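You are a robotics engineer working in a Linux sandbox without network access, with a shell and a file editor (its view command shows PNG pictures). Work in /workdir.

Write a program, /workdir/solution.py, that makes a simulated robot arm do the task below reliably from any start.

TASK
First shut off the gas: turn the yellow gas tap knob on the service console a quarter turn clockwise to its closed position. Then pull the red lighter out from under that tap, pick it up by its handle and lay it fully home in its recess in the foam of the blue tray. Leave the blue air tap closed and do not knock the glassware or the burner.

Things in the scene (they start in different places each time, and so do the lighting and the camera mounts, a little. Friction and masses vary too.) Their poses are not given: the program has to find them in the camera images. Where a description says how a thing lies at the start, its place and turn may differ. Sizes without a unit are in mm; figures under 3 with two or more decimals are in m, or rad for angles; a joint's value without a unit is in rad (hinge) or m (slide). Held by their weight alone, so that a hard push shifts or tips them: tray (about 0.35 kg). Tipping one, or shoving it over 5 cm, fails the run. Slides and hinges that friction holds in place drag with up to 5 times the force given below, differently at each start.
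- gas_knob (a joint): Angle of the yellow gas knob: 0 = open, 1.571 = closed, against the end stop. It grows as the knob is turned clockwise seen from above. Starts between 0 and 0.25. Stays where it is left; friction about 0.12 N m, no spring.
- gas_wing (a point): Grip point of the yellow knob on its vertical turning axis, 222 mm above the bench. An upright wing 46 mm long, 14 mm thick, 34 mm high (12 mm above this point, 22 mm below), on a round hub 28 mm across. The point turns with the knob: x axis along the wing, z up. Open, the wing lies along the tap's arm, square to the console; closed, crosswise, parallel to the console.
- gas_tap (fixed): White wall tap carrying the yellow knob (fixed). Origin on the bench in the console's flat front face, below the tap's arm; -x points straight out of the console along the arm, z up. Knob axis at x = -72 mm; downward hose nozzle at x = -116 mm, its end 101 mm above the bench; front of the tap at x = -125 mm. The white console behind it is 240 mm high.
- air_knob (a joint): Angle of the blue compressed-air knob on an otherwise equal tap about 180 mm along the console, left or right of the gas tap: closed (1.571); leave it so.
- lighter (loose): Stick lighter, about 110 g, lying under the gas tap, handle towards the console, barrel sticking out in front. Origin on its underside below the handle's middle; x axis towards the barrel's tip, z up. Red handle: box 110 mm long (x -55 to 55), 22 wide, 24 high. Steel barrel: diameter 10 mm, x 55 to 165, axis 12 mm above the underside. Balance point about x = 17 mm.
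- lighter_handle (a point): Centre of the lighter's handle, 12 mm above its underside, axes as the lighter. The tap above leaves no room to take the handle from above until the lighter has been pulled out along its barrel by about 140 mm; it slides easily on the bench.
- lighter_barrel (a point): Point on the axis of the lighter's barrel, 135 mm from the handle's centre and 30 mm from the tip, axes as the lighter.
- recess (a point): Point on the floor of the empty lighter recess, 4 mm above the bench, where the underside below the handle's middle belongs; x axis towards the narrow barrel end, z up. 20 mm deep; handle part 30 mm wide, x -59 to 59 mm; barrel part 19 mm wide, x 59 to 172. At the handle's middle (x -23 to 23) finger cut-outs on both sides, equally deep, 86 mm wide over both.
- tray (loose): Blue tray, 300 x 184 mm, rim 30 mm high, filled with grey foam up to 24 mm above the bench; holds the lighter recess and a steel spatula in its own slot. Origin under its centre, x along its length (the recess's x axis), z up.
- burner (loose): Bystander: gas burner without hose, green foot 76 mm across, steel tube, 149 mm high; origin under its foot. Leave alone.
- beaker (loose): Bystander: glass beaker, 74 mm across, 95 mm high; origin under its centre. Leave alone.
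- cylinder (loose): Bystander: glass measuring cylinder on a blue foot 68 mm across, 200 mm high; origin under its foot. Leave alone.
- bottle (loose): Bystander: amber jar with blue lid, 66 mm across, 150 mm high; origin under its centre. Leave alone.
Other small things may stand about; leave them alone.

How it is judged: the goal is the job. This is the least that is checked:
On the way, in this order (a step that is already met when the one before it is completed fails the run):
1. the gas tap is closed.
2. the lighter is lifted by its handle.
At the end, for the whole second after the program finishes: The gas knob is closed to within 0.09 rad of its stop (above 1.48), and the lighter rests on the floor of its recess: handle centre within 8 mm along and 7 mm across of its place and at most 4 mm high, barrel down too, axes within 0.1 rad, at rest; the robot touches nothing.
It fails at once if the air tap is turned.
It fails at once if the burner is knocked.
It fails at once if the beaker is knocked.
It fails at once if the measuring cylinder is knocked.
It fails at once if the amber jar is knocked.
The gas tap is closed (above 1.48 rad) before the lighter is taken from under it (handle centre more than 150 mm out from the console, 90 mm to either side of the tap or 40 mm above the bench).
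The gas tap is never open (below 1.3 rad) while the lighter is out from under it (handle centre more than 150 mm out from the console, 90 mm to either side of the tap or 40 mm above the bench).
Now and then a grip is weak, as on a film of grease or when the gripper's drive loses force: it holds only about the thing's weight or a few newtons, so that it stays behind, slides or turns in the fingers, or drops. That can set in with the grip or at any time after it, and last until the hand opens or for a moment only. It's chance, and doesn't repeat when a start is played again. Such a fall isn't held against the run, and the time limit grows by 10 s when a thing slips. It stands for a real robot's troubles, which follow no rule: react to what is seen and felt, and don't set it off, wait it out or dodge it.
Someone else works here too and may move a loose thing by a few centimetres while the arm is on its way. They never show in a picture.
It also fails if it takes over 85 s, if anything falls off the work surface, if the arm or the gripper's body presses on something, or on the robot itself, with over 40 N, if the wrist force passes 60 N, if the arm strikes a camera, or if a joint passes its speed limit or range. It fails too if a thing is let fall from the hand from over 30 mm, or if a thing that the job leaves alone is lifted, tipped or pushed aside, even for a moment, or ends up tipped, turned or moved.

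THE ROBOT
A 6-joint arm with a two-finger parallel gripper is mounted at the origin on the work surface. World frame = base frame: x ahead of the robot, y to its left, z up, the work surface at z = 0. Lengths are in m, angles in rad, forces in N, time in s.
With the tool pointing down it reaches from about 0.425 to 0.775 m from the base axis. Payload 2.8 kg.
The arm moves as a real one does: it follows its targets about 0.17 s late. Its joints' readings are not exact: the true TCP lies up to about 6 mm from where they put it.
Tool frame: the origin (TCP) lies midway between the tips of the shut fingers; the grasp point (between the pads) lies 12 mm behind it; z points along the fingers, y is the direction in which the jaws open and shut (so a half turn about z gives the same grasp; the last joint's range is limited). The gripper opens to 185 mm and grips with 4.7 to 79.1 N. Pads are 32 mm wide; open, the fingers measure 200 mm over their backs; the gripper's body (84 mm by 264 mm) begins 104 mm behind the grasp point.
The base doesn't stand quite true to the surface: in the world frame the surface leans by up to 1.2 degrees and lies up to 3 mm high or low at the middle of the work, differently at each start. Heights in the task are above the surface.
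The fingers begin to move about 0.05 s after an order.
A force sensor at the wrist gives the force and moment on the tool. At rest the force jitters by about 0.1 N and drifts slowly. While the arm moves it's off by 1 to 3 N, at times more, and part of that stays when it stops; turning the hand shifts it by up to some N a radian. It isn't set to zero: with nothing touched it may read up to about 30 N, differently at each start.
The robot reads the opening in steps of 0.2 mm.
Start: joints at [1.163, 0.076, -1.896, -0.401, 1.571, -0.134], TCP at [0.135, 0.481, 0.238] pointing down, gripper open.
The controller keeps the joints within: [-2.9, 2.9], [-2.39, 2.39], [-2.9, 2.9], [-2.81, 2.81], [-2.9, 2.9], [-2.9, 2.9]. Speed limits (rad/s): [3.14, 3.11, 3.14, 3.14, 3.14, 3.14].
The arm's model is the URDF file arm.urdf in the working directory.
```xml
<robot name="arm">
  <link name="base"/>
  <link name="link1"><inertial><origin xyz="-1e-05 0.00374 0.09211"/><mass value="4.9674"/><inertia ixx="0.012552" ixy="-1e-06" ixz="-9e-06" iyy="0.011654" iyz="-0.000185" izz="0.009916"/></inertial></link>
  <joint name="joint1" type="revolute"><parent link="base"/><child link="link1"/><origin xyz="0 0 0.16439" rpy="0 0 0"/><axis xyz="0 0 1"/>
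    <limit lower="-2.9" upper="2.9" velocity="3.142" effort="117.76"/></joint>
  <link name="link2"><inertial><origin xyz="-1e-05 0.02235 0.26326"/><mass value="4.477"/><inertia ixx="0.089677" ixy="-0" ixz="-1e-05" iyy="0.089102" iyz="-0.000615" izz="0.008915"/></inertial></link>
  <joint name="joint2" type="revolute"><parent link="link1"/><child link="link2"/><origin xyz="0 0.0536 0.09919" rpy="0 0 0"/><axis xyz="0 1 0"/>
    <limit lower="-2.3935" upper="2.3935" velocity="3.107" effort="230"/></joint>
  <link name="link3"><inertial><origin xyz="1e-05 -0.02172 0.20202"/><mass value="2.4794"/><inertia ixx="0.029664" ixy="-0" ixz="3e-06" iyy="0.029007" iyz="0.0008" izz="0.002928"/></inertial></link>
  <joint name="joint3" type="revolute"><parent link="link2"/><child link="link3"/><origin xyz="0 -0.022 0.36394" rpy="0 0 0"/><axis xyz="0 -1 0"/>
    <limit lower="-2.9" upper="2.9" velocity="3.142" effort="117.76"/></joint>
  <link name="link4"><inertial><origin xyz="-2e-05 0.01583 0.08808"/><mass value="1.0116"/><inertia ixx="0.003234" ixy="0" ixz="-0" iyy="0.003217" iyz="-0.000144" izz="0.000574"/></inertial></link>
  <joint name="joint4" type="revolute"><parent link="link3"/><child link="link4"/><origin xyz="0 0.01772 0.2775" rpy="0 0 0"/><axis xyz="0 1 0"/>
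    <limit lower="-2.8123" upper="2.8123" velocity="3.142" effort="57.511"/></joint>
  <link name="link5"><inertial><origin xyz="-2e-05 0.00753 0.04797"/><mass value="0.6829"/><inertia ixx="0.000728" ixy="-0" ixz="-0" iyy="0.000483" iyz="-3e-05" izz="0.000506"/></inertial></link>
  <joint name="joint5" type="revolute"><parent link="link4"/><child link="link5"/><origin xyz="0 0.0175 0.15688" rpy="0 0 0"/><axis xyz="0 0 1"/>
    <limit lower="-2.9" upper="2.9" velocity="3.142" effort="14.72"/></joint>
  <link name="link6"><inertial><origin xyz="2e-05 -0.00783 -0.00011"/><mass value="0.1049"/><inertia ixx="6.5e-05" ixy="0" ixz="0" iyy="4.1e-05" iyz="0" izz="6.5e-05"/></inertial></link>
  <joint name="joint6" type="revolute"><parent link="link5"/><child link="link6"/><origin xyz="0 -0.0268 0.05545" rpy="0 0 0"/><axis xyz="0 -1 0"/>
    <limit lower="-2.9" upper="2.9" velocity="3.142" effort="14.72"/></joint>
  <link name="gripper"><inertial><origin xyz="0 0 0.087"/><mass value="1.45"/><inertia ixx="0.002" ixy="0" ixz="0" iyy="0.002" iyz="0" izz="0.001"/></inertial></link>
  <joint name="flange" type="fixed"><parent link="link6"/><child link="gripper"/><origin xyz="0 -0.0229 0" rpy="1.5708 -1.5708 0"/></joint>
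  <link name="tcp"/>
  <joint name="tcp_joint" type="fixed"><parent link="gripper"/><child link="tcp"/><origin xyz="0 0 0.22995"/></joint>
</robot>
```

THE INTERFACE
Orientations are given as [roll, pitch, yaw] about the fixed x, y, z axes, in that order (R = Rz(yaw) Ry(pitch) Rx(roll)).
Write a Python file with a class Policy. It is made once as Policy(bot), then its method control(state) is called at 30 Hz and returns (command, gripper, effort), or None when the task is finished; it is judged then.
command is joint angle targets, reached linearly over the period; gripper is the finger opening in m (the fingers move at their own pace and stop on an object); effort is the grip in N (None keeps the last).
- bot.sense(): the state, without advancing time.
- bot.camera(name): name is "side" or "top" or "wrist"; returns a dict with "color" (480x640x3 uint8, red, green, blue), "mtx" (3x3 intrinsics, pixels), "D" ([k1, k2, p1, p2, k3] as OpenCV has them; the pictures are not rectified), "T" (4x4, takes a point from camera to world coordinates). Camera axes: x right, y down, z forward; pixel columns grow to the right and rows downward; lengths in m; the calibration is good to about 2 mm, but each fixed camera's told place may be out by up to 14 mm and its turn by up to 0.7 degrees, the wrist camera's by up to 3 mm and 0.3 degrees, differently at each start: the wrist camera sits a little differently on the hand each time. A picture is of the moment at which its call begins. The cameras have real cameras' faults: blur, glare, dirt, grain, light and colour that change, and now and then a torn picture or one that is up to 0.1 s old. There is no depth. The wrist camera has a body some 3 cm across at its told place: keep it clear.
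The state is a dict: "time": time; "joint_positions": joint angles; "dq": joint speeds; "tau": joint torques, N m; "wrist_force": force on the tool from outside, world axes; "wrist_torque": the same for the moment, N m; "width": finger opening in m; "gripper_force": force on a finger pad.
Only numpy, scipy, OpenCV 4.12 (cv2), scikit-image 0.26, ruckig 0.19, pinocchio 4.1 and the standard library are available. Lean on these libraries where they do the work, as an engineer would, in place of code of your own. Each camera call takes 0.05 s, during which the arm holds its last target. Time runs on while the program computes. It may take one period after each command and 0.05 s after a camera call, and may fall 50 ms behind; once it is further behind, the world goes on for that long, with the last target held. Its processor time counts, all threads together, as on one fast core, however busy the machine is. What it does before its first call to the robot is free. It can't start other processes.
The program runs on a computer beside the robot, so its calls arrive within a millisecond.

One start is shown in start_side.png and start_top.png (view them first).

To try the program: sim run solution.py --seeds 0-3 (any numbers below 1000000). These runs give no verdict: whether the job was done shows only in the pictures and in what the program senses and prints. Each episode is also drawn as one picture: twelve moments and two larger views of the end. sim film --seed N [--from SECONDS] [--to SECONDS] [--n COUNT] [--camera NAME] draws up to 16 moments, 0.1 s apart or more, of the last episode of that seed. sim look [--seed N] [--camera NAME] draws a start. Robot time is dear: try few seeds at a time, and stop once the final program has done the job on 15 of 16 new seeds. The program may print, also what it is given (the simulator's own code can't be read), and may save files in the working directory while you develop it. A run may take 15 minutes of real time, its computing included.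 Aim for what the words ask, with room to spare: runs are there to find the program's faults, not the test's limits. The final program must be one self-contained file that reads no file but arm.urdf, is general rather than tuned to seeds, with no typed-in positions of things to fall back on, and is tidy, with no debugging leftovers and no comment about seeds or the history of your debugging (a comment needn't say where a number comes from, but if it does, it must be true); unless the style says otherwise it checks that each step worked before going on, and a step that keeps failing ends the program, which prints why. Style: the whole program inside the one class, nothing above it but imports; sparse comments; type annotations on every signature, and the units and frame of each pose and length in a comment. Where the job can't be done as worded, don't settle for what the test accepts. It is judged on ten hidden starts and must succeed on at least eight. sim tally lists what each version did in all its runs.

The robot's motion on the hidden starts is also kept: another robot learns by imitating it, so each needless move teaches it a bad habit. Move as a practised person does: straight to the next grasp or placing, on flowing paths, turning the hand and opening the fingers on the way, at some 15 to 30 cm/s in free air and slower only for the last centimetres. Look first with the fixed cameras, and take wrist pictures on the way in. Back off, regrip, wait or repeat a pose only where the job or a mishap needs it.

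View /workdir/start_side.png

View /workdir/start_top.png

```bash
cd /workdir; ls -la; sim --help; cat arm.urdf | head -50; nproc; python -V
```

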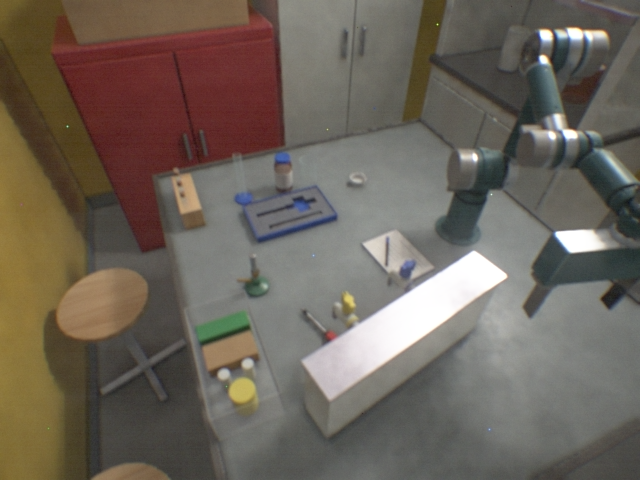

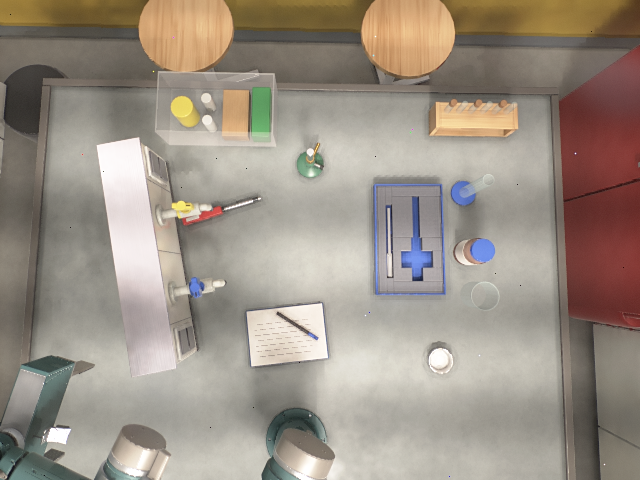

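```text
total 768
drwxr-xr-x  3 agent agent   4096 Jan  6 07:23 .
drwxr-xr-x 23 root  root    4096 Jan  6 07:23 ..
-rw-r--r--  1 agent agent   3038 Jan  1  1970 arm.urdf
drwxr-xr-x  2 agent agent   4096 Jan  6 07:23 pics
-rw-r--r--  1 agent agent 382442 Jan  1  1970 start_side.png
-rw-r--r--  1 agent agent 381532 Jan  1  1970 start_top.png
usage: sim [-h] {run,look,film,tally} ...

positional arguments:
  {run,look,film,tally}

options:
  -h, --help            show this help message and exit
<robot name="arm">
  <link name="base"/>
  <link name="link1"><inertial><origin xyz="-1e-05 0.00374 0.09211"/><mass value="4.9674"/><inertia ixx="0.012552" ixy="-1e-06" ixz="-9e-06" iyy="0.011654" iyz="-0.000185" izz="0.009916"/></inertial></link>
  <joint name="joint1" type="revolute"><parent link="base"/><child link="link1"/><origin xyz="0 0 0.16439" rpy="0 0 0"/><axis xyz="0 0 1"/>
    <limit lower="-2.9" upper="2.9" velocity="3.142" effort="117.76"/></joint>
  <link name="link2"><inertial><origin xyz="-1e-05 0.02235 0.26326"/><mass value="4.477"/><inertia ixx="0.089677" ixy="-0" ixz="-1e-05" iyy="0.089102" iyz="-0.000615" izz="0.008915"/></inertial></link>
  <joint name="joint2" type="revolute"><parent link="link1"/><child link="link2"/><origin xyz="0 0.0536 0.09919" rpy="0 0 0"/><axis xyz="0 1 0"/>
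    <limit lower="-2.3935" upper="2.3935" velocity="3.107" effort="230"/></joint>
  <link name="link3"><inertial><origin xyz="1e-05 -0.02172 0.20202"/><mass value="2.4794"/><inertia ixx="0.029664" ixy="-0" ixz="3e-06" iyy="0.029007" iyz="0.0008" izz="0.002928"/></inertial></link>
  <joint name="joint3" type="revolute"><parent link="link2"/><child link="link3"/><origin xyz="0 -0.022 0.36394" rpy="0 0 0"/><axis xyz="0 -1 0"/>
    <limit lower="-2.9" upper="2.9" velocity="3.142" effort="117.76"/></joint>
  <link name="link4"><inertial><origin xyz="-2e-05 0.01583 0.08808"/><mass value="1.0116"/><inertia ixx="0.003234" ixy="0" ixz="-0" iyy="0.003217" iyz="-0.000144" izz="0.000574"/></inertial></link>
  <joint name="joint4" type="revolute"><parent link="link3"/><child link="link4"/><origin xyz="0 0.01772 0.2775" rpy="0 0 0"/><axis xyz="0 1 0"/>
    <limit lower="-2.8123" upper="2.8123" velocity="3.142" effort="57.511"/></joint>
  <link name="link5"><inertial><origin xyz="-2e-05 0.00753 0.04797"/><mass value="0.6829"/><inertia ixx="0.000728" ixy="-0" ixz="-0" iyy="0.000483" iyz="-3e-05" izz="0.000506"/></inertial></link>
  <joint name="joint5" type="revolute"><parent link="link4"/><child link="link5"/><origin xyz="0 0.0175 0.15688" rpy="0 0 0"/><axis xyz="0 0 1"/>
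    <limit lower="-2.9" upper="2.9" velocity="3.142" effort="14.72"/></joint>
  <link name="link6"><inertial><origin xyz="2e-05 -0.00783 -0.00011"/><mass value="0.1049"/><inertia ixx="6.5e-05" ixy="0" ixz="0" iyy="4.1e-05" iyz="0" izz="6.5e-05"/></inertial></link>
  <joint name="joint6" type="revolute"><parent link="link5"/><child link="link6"/><origin xyz="0 -0.0268 0.05545" rpy="0 0 0"/><axis xyz="0 -1 0"/>
    <limit lower="-2.9" upper="2.9" velocity="3.142" effort="14.72"/></joint>
  <link name="gripper"><inertial><origin xyz="0 0 0.087"/><mass value="1.45"/><inertia ixx="0.002" ixy="0" ixz="0" iyy="0.002" iyz="0" izz="0.001"/></inertial></link>
  <joint name="flange" type="fixed"><parent link="link6"/><child link="gripper"/><origin xyz="0 -0.0229 0" rpy="1.5708 -1.5708 0"/></joint>
  <link name="tcp"/>
  <joint name="tcp_joint" type="fixed"><parent link="gripper"/><child link="tcp"/><origin xyz="0 0 0.22995"/></joint>
</robot>4
Python 3.13.15
```

```bash
cd /workdir; for c in run look film tally; do sim $c --help; done; ls pics; time sim look --seed 1; sim look --seed 1 --camera wrist; ls pics
```

```text
usage: sim run [-h] [--seeds SEEDS] [--film] program

positional arguments:
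  program

options:
  -h, --help     show this help message and exit
  --seeds SEEDS
  --film
usage: sim look [-h] [--seed SEED] [--camera CAMERA]

options:
  -h, --help       show this help message and exit
  --seed SEED
  --camera CAMERA
usage: sim film [-h] [--seed SEED] [--from START] [--to STOP] [--n N]
                [--camera CAMERA]

options:
  -h, --help       show this help message and exit
  --seed SEED
  --from START
  --to STOP
  --n N
  --camera CAMERA
usage: sim tally [-h] [program]

positional arguments:
  program

options:
  -h, --help  show this help message and exit
picture: /workdir/pics/look_1.png
picture: /workdir/pics/look_2.png
look_1.png
look_2.png

real	0m5.012s
user	0m0.038s
sys	0m0.008s
```

View /workdir/pics/look_1.png

View /workdir/pics/look_2.png

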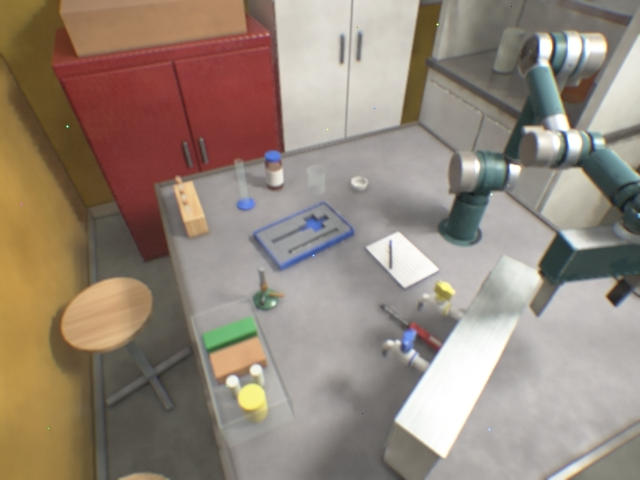

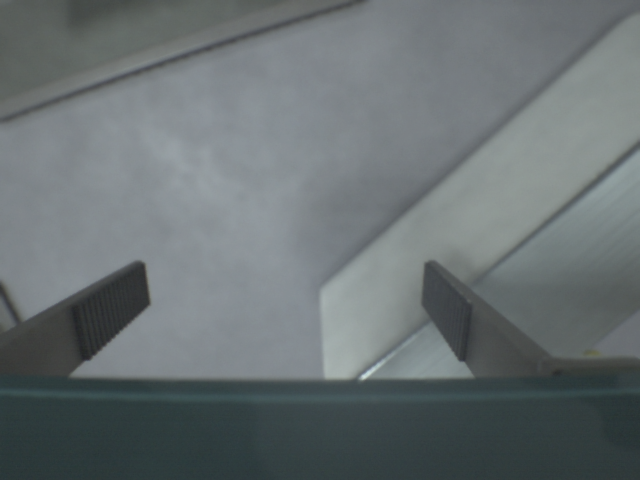

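```bash
cd /workdir; mkdir -p dev data; cat > dev/grab.py <<'E'
import numpy as np, pickle, os, glob
class Policy:
    def __init__(s,bot):
        s.bot=bot
    def control(s,st):
        d={n:s.bot.camera(n) for n in('top','side','wrist')}
        d['top2']=s.bot.camera('top')
        d['st']=st
        import time
        fn='/workdir/data/start_%d.pkl'%len(glob.glob('/workdir/data/start_*'))
        fn='/workdir/data/start_%d.pkl'%time.time_ns()
        pickle.dump(d,open(fn,'wb'))
        np.set_printoptions(precision=4,suppress=True)
        print(fn)
        for n in('top','side','wrist'): print(n,d[n]['mtx'].ravel(),d[n]['D'],'\n',d[n]['T'])
        print(st)
        return None
E
time sim run dev/grab.py --seeds 0-11 > dev/grab.log; head -70 dev/grab.log; ls data pics
```

```text
seed 0: ran (1.5 s)
  peaks (forces smoothed over 0.04 s; joint_speed as a share of its limit): {'wrist_N': 0.15, 'joint_speed': 0.0}
  printed:
    /workdir/data/start_1799220303279885967.pkl
    top [489.59   0.   316.41   0.   489.59 217.19   0.     0.     1.  ] [0. 0. 0. 0. 0.] 
     [[ 0.0053 -0.9934  0.1144  0.4252]
     [-0.9999 -0.004   0.0124 -0.0518]
     [-0.0119 -0.1145 -0.9934  1.3602]
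     [ 0.      0.      0.      1.    ]]
    side [391.31   0.   316.67   0.   390.74 237.13   0.     0.     1.  ] [-0.0538  0.0624  0.0001  0.0006 -0.0206] 
     [[-0.9299  0.2586 -0.2614  0.8638]
     [ 0.3676  0.6711 -0.6438  0.7062]
     [ 0.0089 -0.6948 -0.7192  0.9751]
     [ 0.      0.      0.      1.    ]]
    wrist [333.7333   0.     319.5      0.     338.4667 239.5      0.       0.
       1.    ] [-0.0428 -0.001   0.      0.      0.    ] 
     [[ 0.9626 -0.262  -0.0685  0.1781]
     [-0.2708 -0.9315 -0.2427  0.5541]
     [-0.0002  0.2522 -0.9677  0.4457]
     [ 0.      0.      0.      1.    ]]
    {'time': 0.0, 'joint_positions': array([ 1.163 ,  0.0768, -1.8964, -0.4005,  1.5708, -0.134 ]), 'dq': array([ 0.0007, -0.0006, -0.0016, -0.001 , -0.0012, -0.0001]), 'tau': array([ -0.0295, -27.9581,  23.6959,  -5.4208,  -0.0169,   0.0102]), 'wrist_force': array([  5.9113,  11.5121, -19.2923]), 'wrist_torque': array([ 0.2941, -0.3605, -0.1237]), 'gripper_force': 0.0, 'width': 0.184614}
seed 1: ran (1.5 s)
  peaks (forces smoothed over 0.04 s; joint_speed as a share of its limit): {'wrist_N': 0.02, 'joint_speed': 0.0}
  printed:
    /workdir/data/start_1799220300500185977.pkl
    top [489.59   0.   316.41   0.   489.59 217.19   0.     0.     1.  ] [0. 0. 0. 0. 0.] 
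     [[ 0.0149 -0.9946  0.1029  0.4362]
     [-0.9997 -0.0169 -0.0183 -0.0115]
     [ 0.02   -0.1026 -0.9945  1.3352]
     [ 0.      0.      0.      1.    ]]
    side [391.31   0.   316.67   0.   390.74 237.13   0.     0.     1.  ] [-0.0538  0.0624  0.0001  0.0006 -0.0206] 
     [[-0.9128  0.2733 -0.3035  0.896 ]
     [ 0.4081  0.6383 -0.6527  0.7147]
     [ 0.0154 -0.7196 -0.6942  0.9546]
     [ 0.      0.      0.      1.    ]]
    wrist [333.7333   0.     319.5      0.     338.4667 239.5      0.       0.
       1.    ] [-0.0428 -0.001   0.      0.      0.    ] 
     [[ 0.9626 -0.262  -0.0685  0.178 ]
     [-0.2708 -0.9316 -0.2427  0.5541]
     [-0.0002  0.2522 -0.9677  0.4457]
     [ 0.      0.      0.      1.    ]]
    {'time': 0.0, 'joint_positions': array([ 1.163 ,  0.0767, -1.8965, -0.4005,  1.5708, -0.134 ]), 'dq': array([-0.0002,  0.0003, -0.0006, -0.0002,  0.0016,  0.0012]), 'tau': array([ -0.33  , -27.4158,  18.1545,  -5.4414,  -0.0062,   0.0237]), 'wrist_force': array([  1.756 , -10.8674,  -4.9719]), 'wrist_torque': array([-0.1131,  0.0437, -0.1172]), 'gripper_force': 0.0, 'width': 0.184614}
seed 2: ran (1.5 s)
  peaks (forces smoothed over 0.04 s; joint_speed as a share of its limit): {'wrist_N': 0.15, 'joint_speed': 0.0}
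  printed:
    /workdir/data/start_1799220303555462349.pkl
    top [489.59   0.   316.41   0.   489.59 217.19   0.     0.     1.  ] [0. 0. 0. 0. 0.] 
     [[ 0.0013 -0.9928  0.12    0.4143]
     [-0.999   0.0042  0.0449 -0.0641]
     [-0.0451 -0.1199 -0.9918  1.3419]
     [ 0.      0.      0.      1.    ]]
    side [391.31   0.   316.67   0.   390.74 237.13   0.     0.     1.  ] [-0.0538  0.0624  0.0001  0.0006 -0.0206] 
     [[-0.9316  0.2549 -0.2592  0.864 ]
     [ 0.3634  0.6755 -0.6416  0.7159]
     [ 0.0116 -0.6919 -0.7219  0.9815]
     [ 0.      0.      0.      1.    ]]
    wrist [333.7333   0.     319.5      0.     338.4667 239.5      0.       0.
       1.    ] [-0.0428 -0.001   0.      0.      0.    ] 
     [[ 0.9626 -0.262  -0.0685  0.1781]
     [-0.2708 -0.9315 -0.2427  0.5541]
     [-0.0002  0.2522 -0.9677  0.4457]
     [ 0.      0.      0.      1.    ]]
    {'time': 0.0, 'joint_positions': array([ 1.163 ,  0.0768, -1.8964, -0.4005,  1.5708, -0.134 ]), 'dq': array([-0.0006, -0.0005,  0.0016,  0.0016,  0.0009, -0.0012]), 'tau': array([  0.0453, -20.8821,  23.6564,  -5.4153,  -0.01  ,  -0.0184]), 'wrist_force': array([ -0.4406,  -4.2295, -16.5276]), 'wrist_torque': array([ 0.1267,  0.2338, -0.0614]), 'gripper_force': 0.0, 'width': 0.184614}
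seed 3: ran (1.5 s)
  peaks (forces smoothed over 0.04 s; joint_speed as a share of its limit): {'wrist_N': 0.03, 'joint_speed': 0.0}
  printed:
    /workdir/data/start_1799220302662425207.pkl
    top [489.59   0.   316.41   0.   489.59 217.19   0.     0.     1.  ] [0. 0. 0. 0. 0.] 
     [[ 0.0153 -0.9952  0.0966  0.4197]
     [-0.9999 -0.0147  0.0068 -0.0564]
data:
start_1799220300500185977.pkl
start_1799220302662425207.pkl
start_1799220303279885967.pkl
start_1799220303555462349.pkl
start_1799220314180945094.pkl
start_1799220317276628041.pkl
start_1799220317594837057.pkl
start_1799220317868642813.pkl
start_1799220327675064593.pkl
start_1799220329392147992.pkl
start_1799220330357634167.pkl
start_1799220330693085448.pkl

pics:
look_1.png
look_2.png

real	0m42.245s
user	0m0.048s
sys	0m0.020s
```

```bash
cd /workdir; i=0; for f in $(grep -o '/workdir/data/start.*pkl' dev/grab.log); do mv $f data/s$i.pkl; i=$((i+1)); done
cat > dev/mos.py <<'E'
import pickle,cv2,numpy as np
for cam in('top','side'):
  for k in range(2):
    ims=[pickle.load(open(f'data/s{i}.pkl','rb'))[cam]['color'][:,:,::-1] for i in range(6*k,6*k+6)]
    cv2.imwrite(f'pics/m_{cam}{k}.png',np.vstack([np.hstack(ims[:3]),np.hstack(ims[3:])]))
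E
python dev/mos.py
```

View /workdir/pics/m_top0.png

View /workdir/pics/m_top1.png

View /workdir/pics/m_side0.png

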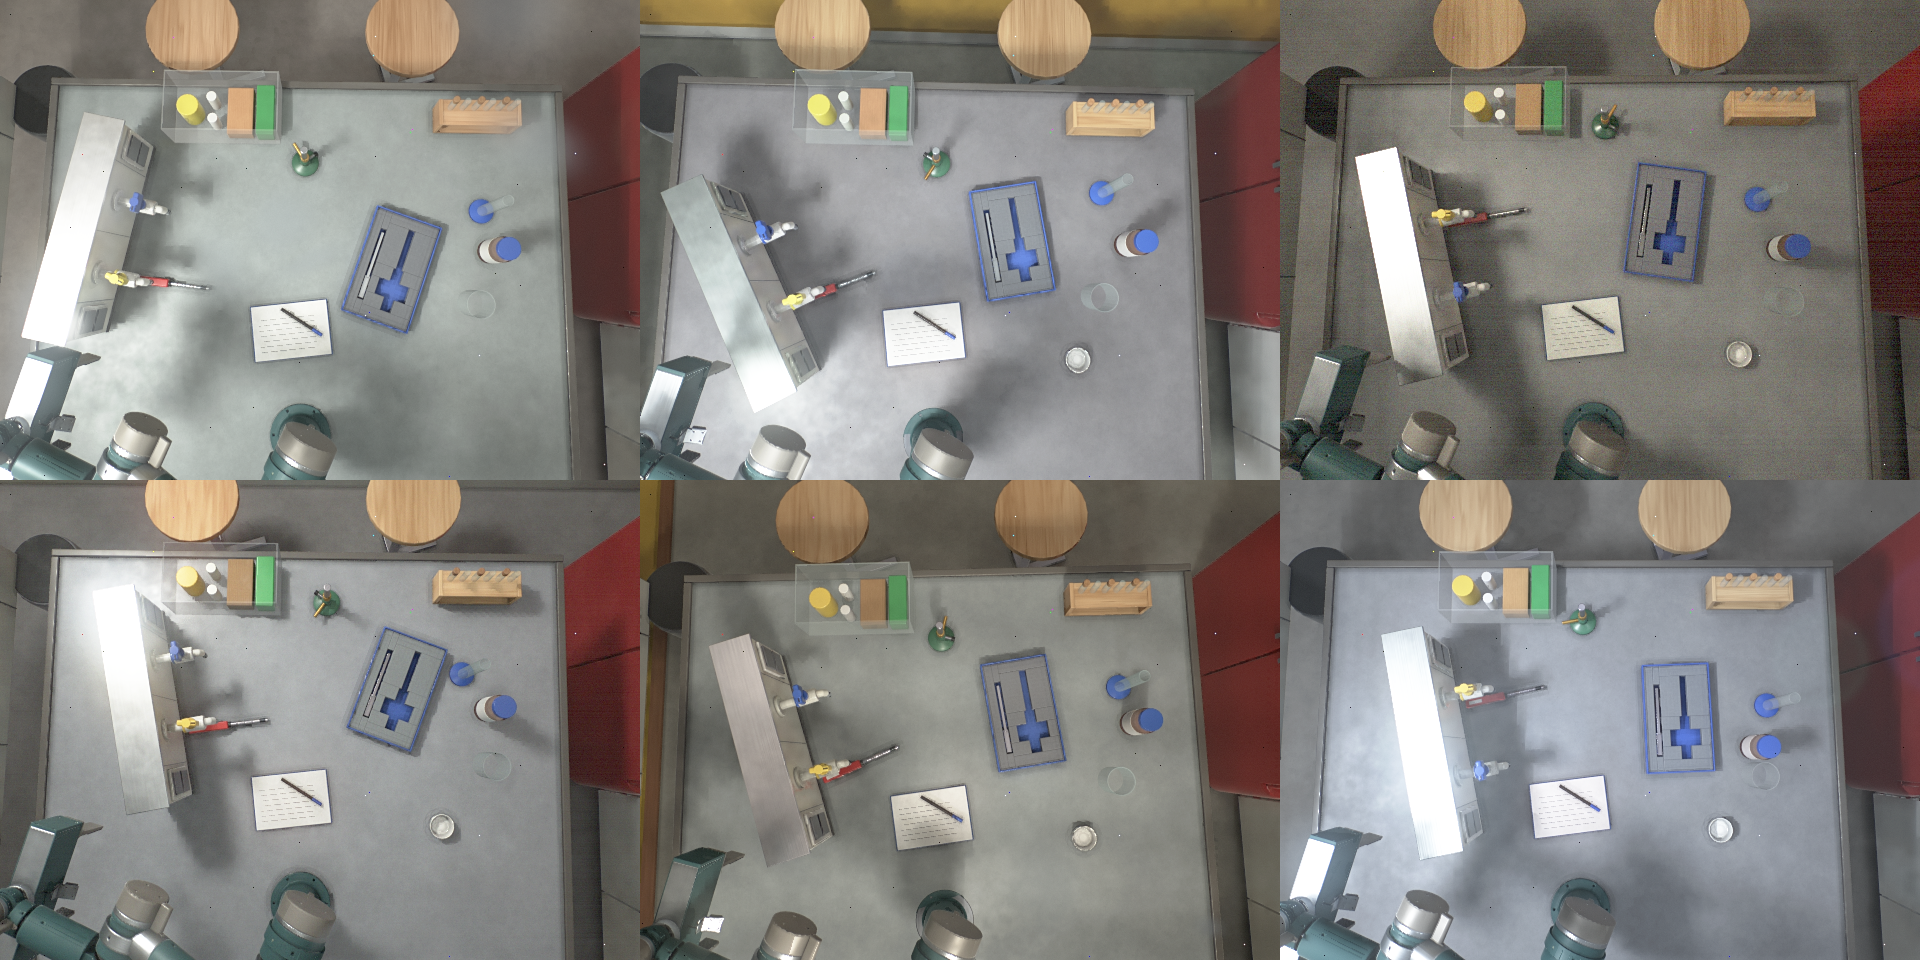

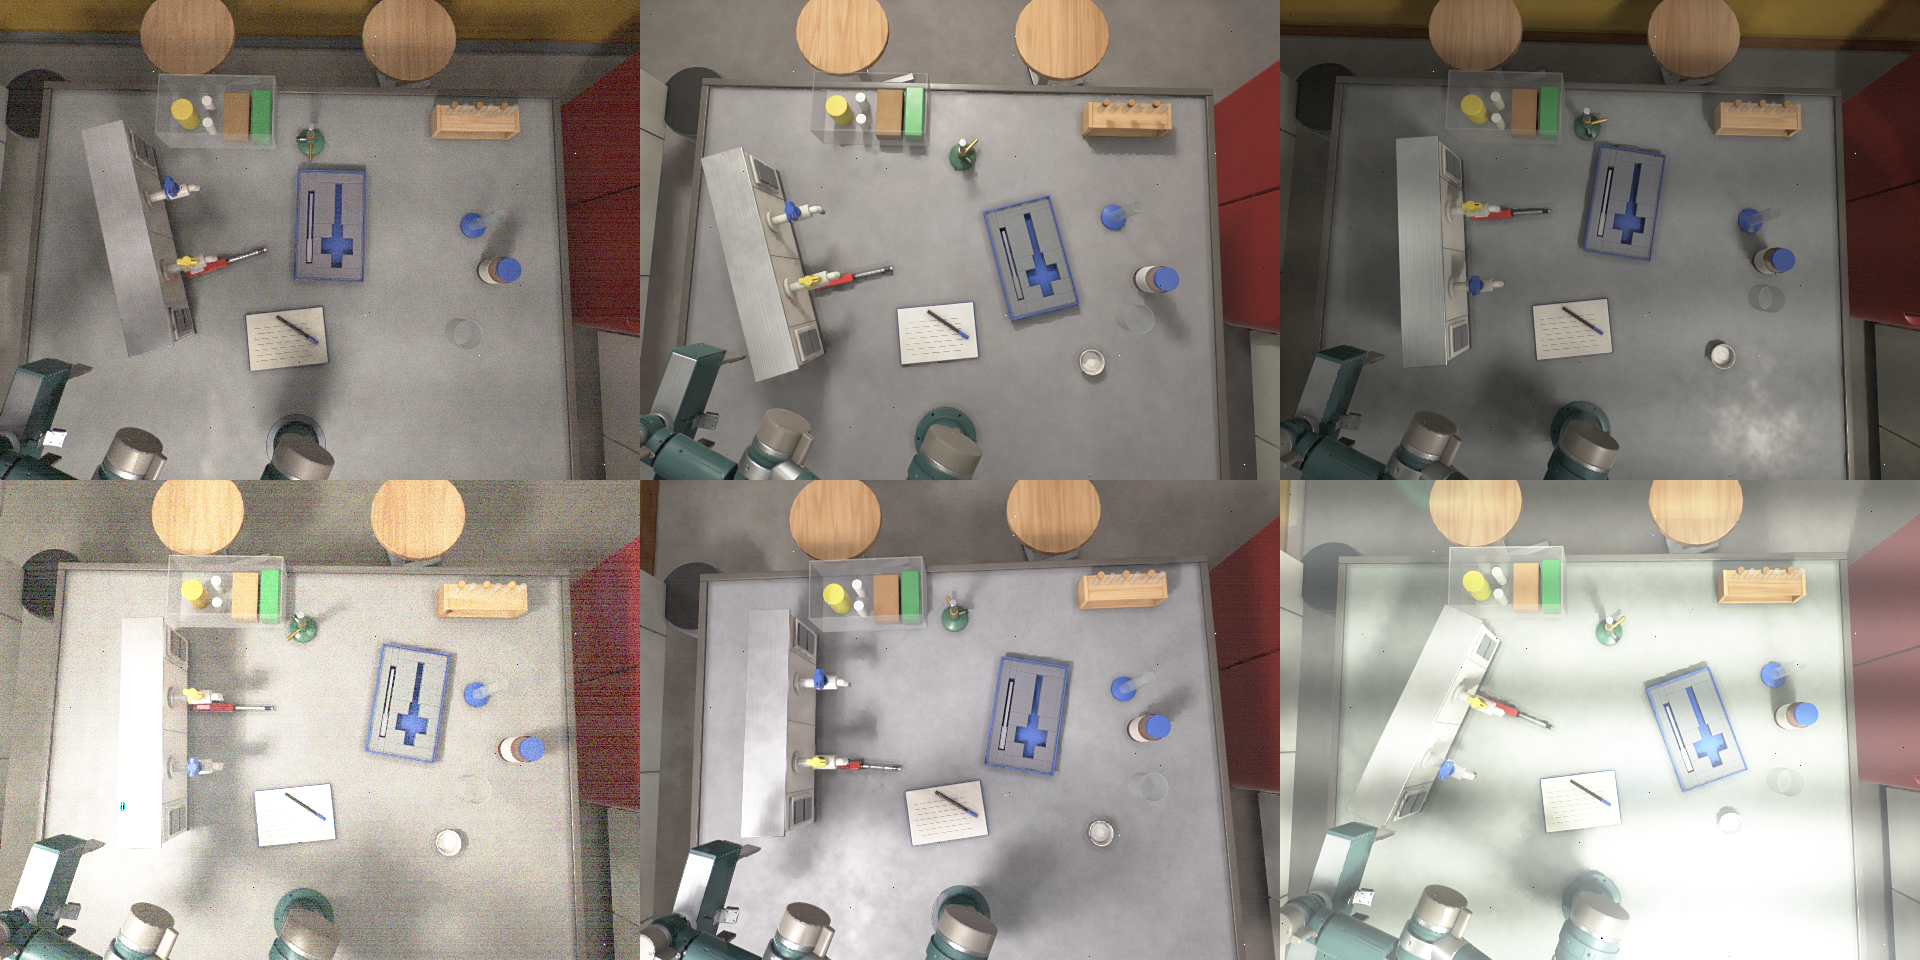

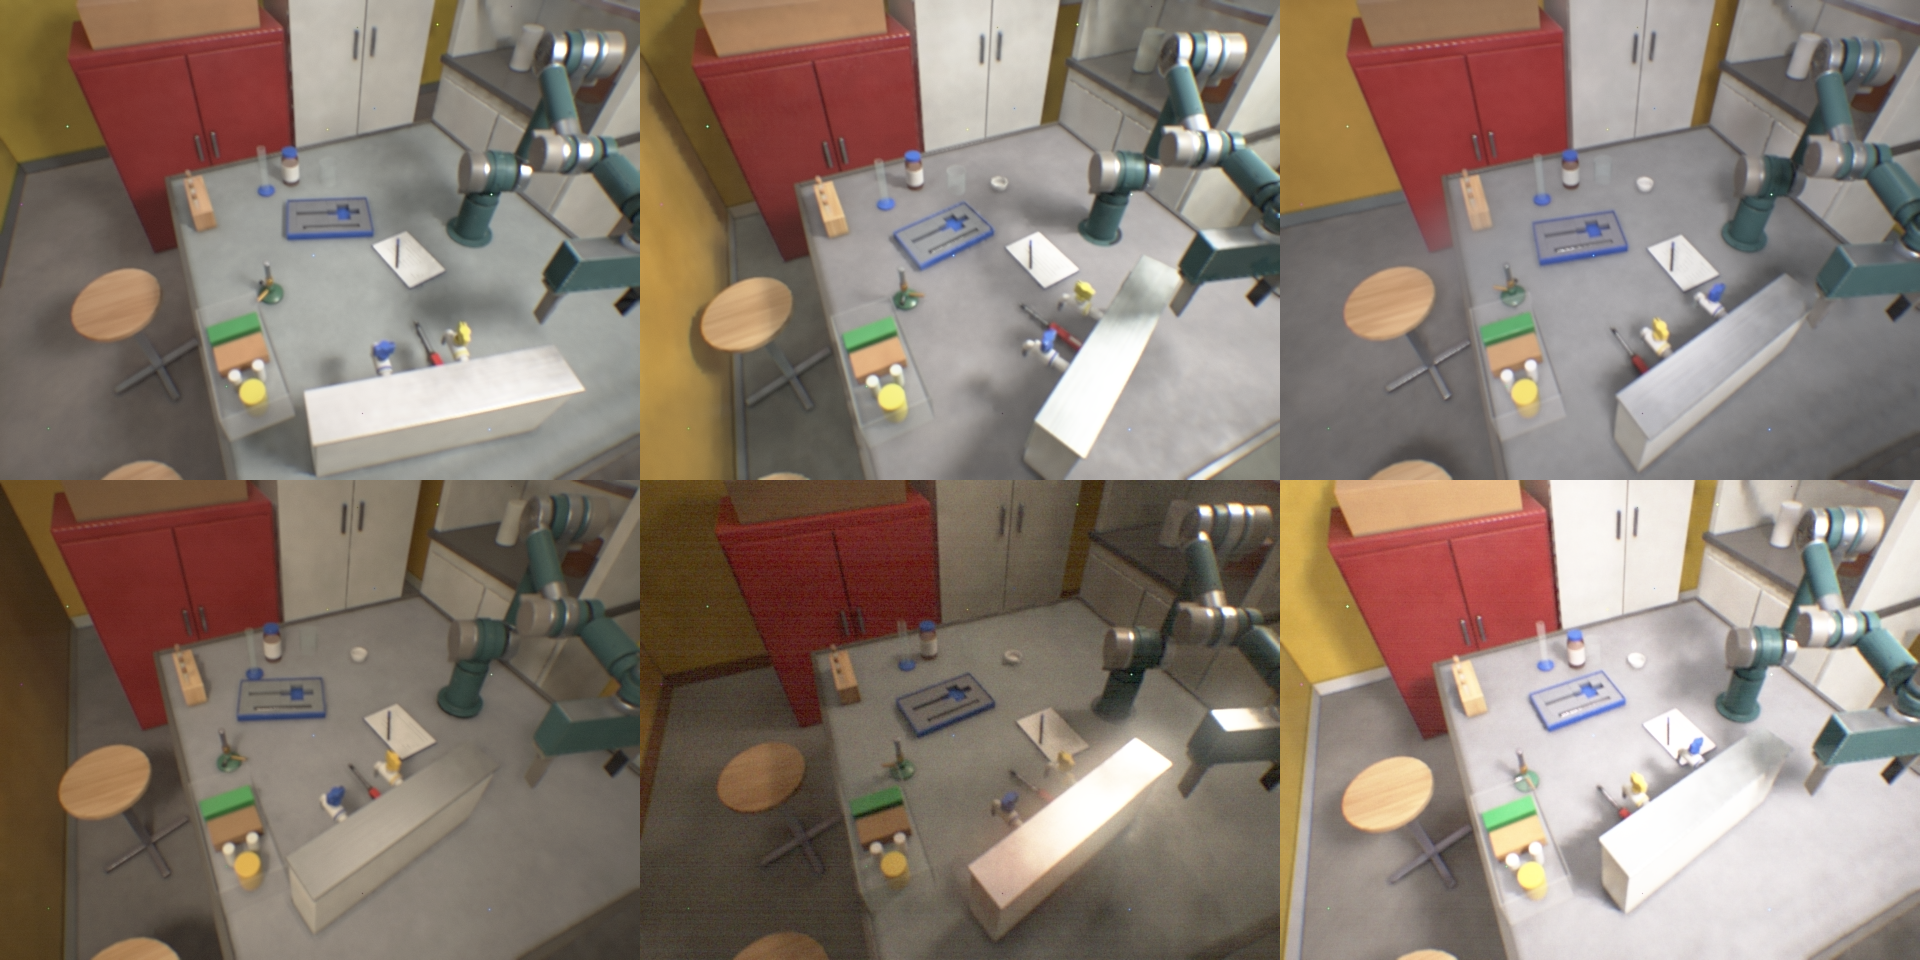

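```bash
cd /workdir; cat > dev/ortho.py <<'E'
import pickle,cv2,numpy as np
def ortho(c,z,x0,x1,y0,y1,res):
    xs=np.arange(x1,x0,-res);ys=np.arange(y1,y0,-res)
    X,Y=np.meshgrid(xs,ys,indexing='ij')
    P=np.stack([X,Y,np.full_like(X,z)],-1).reshape(-1,3)
    Ti=np.linalg.inv(c['T']);p=P@Ti[:3,:3].T+Ti[:3,3]
    uv=cv2.projectPoints(p,np.zeros(3),np.zeros(3),c['mtx'],np.array(c['D'],float))[0].reshape(*X.shape,2).astype(np.float32)
    return cv2.remap(c['color'],uv,None,cv2.INTER_CUBIC)
if __name__=='__main__':
    ims=[ortho(pickle.load(open(f'data/s{i}.pkl','rb'))['top'],0.02,.3,.75,.05,.55,.001)[:,:,::-1] for i in range(12)]
    cv2.imwrite('pics/a.png',np.vstack([np.hstack(ims[i:i+4]) for i in(0,4,8)]))
    ims=[ortho(pickle.load(open(f'data/s{i}.pkl','rb'))['top'],0.02,.25,.75,-.5,0,.001)[:,:,::-1] for i in range(12)]
    cv2.imwrite('pics/b.png',np.vstack([np.hstack(ims[i:i+4]) for i in(0,4,8)]))
E
python dev/ortho.py
```

View /workdir/pics/a.png

View /workdir/pics/b.png

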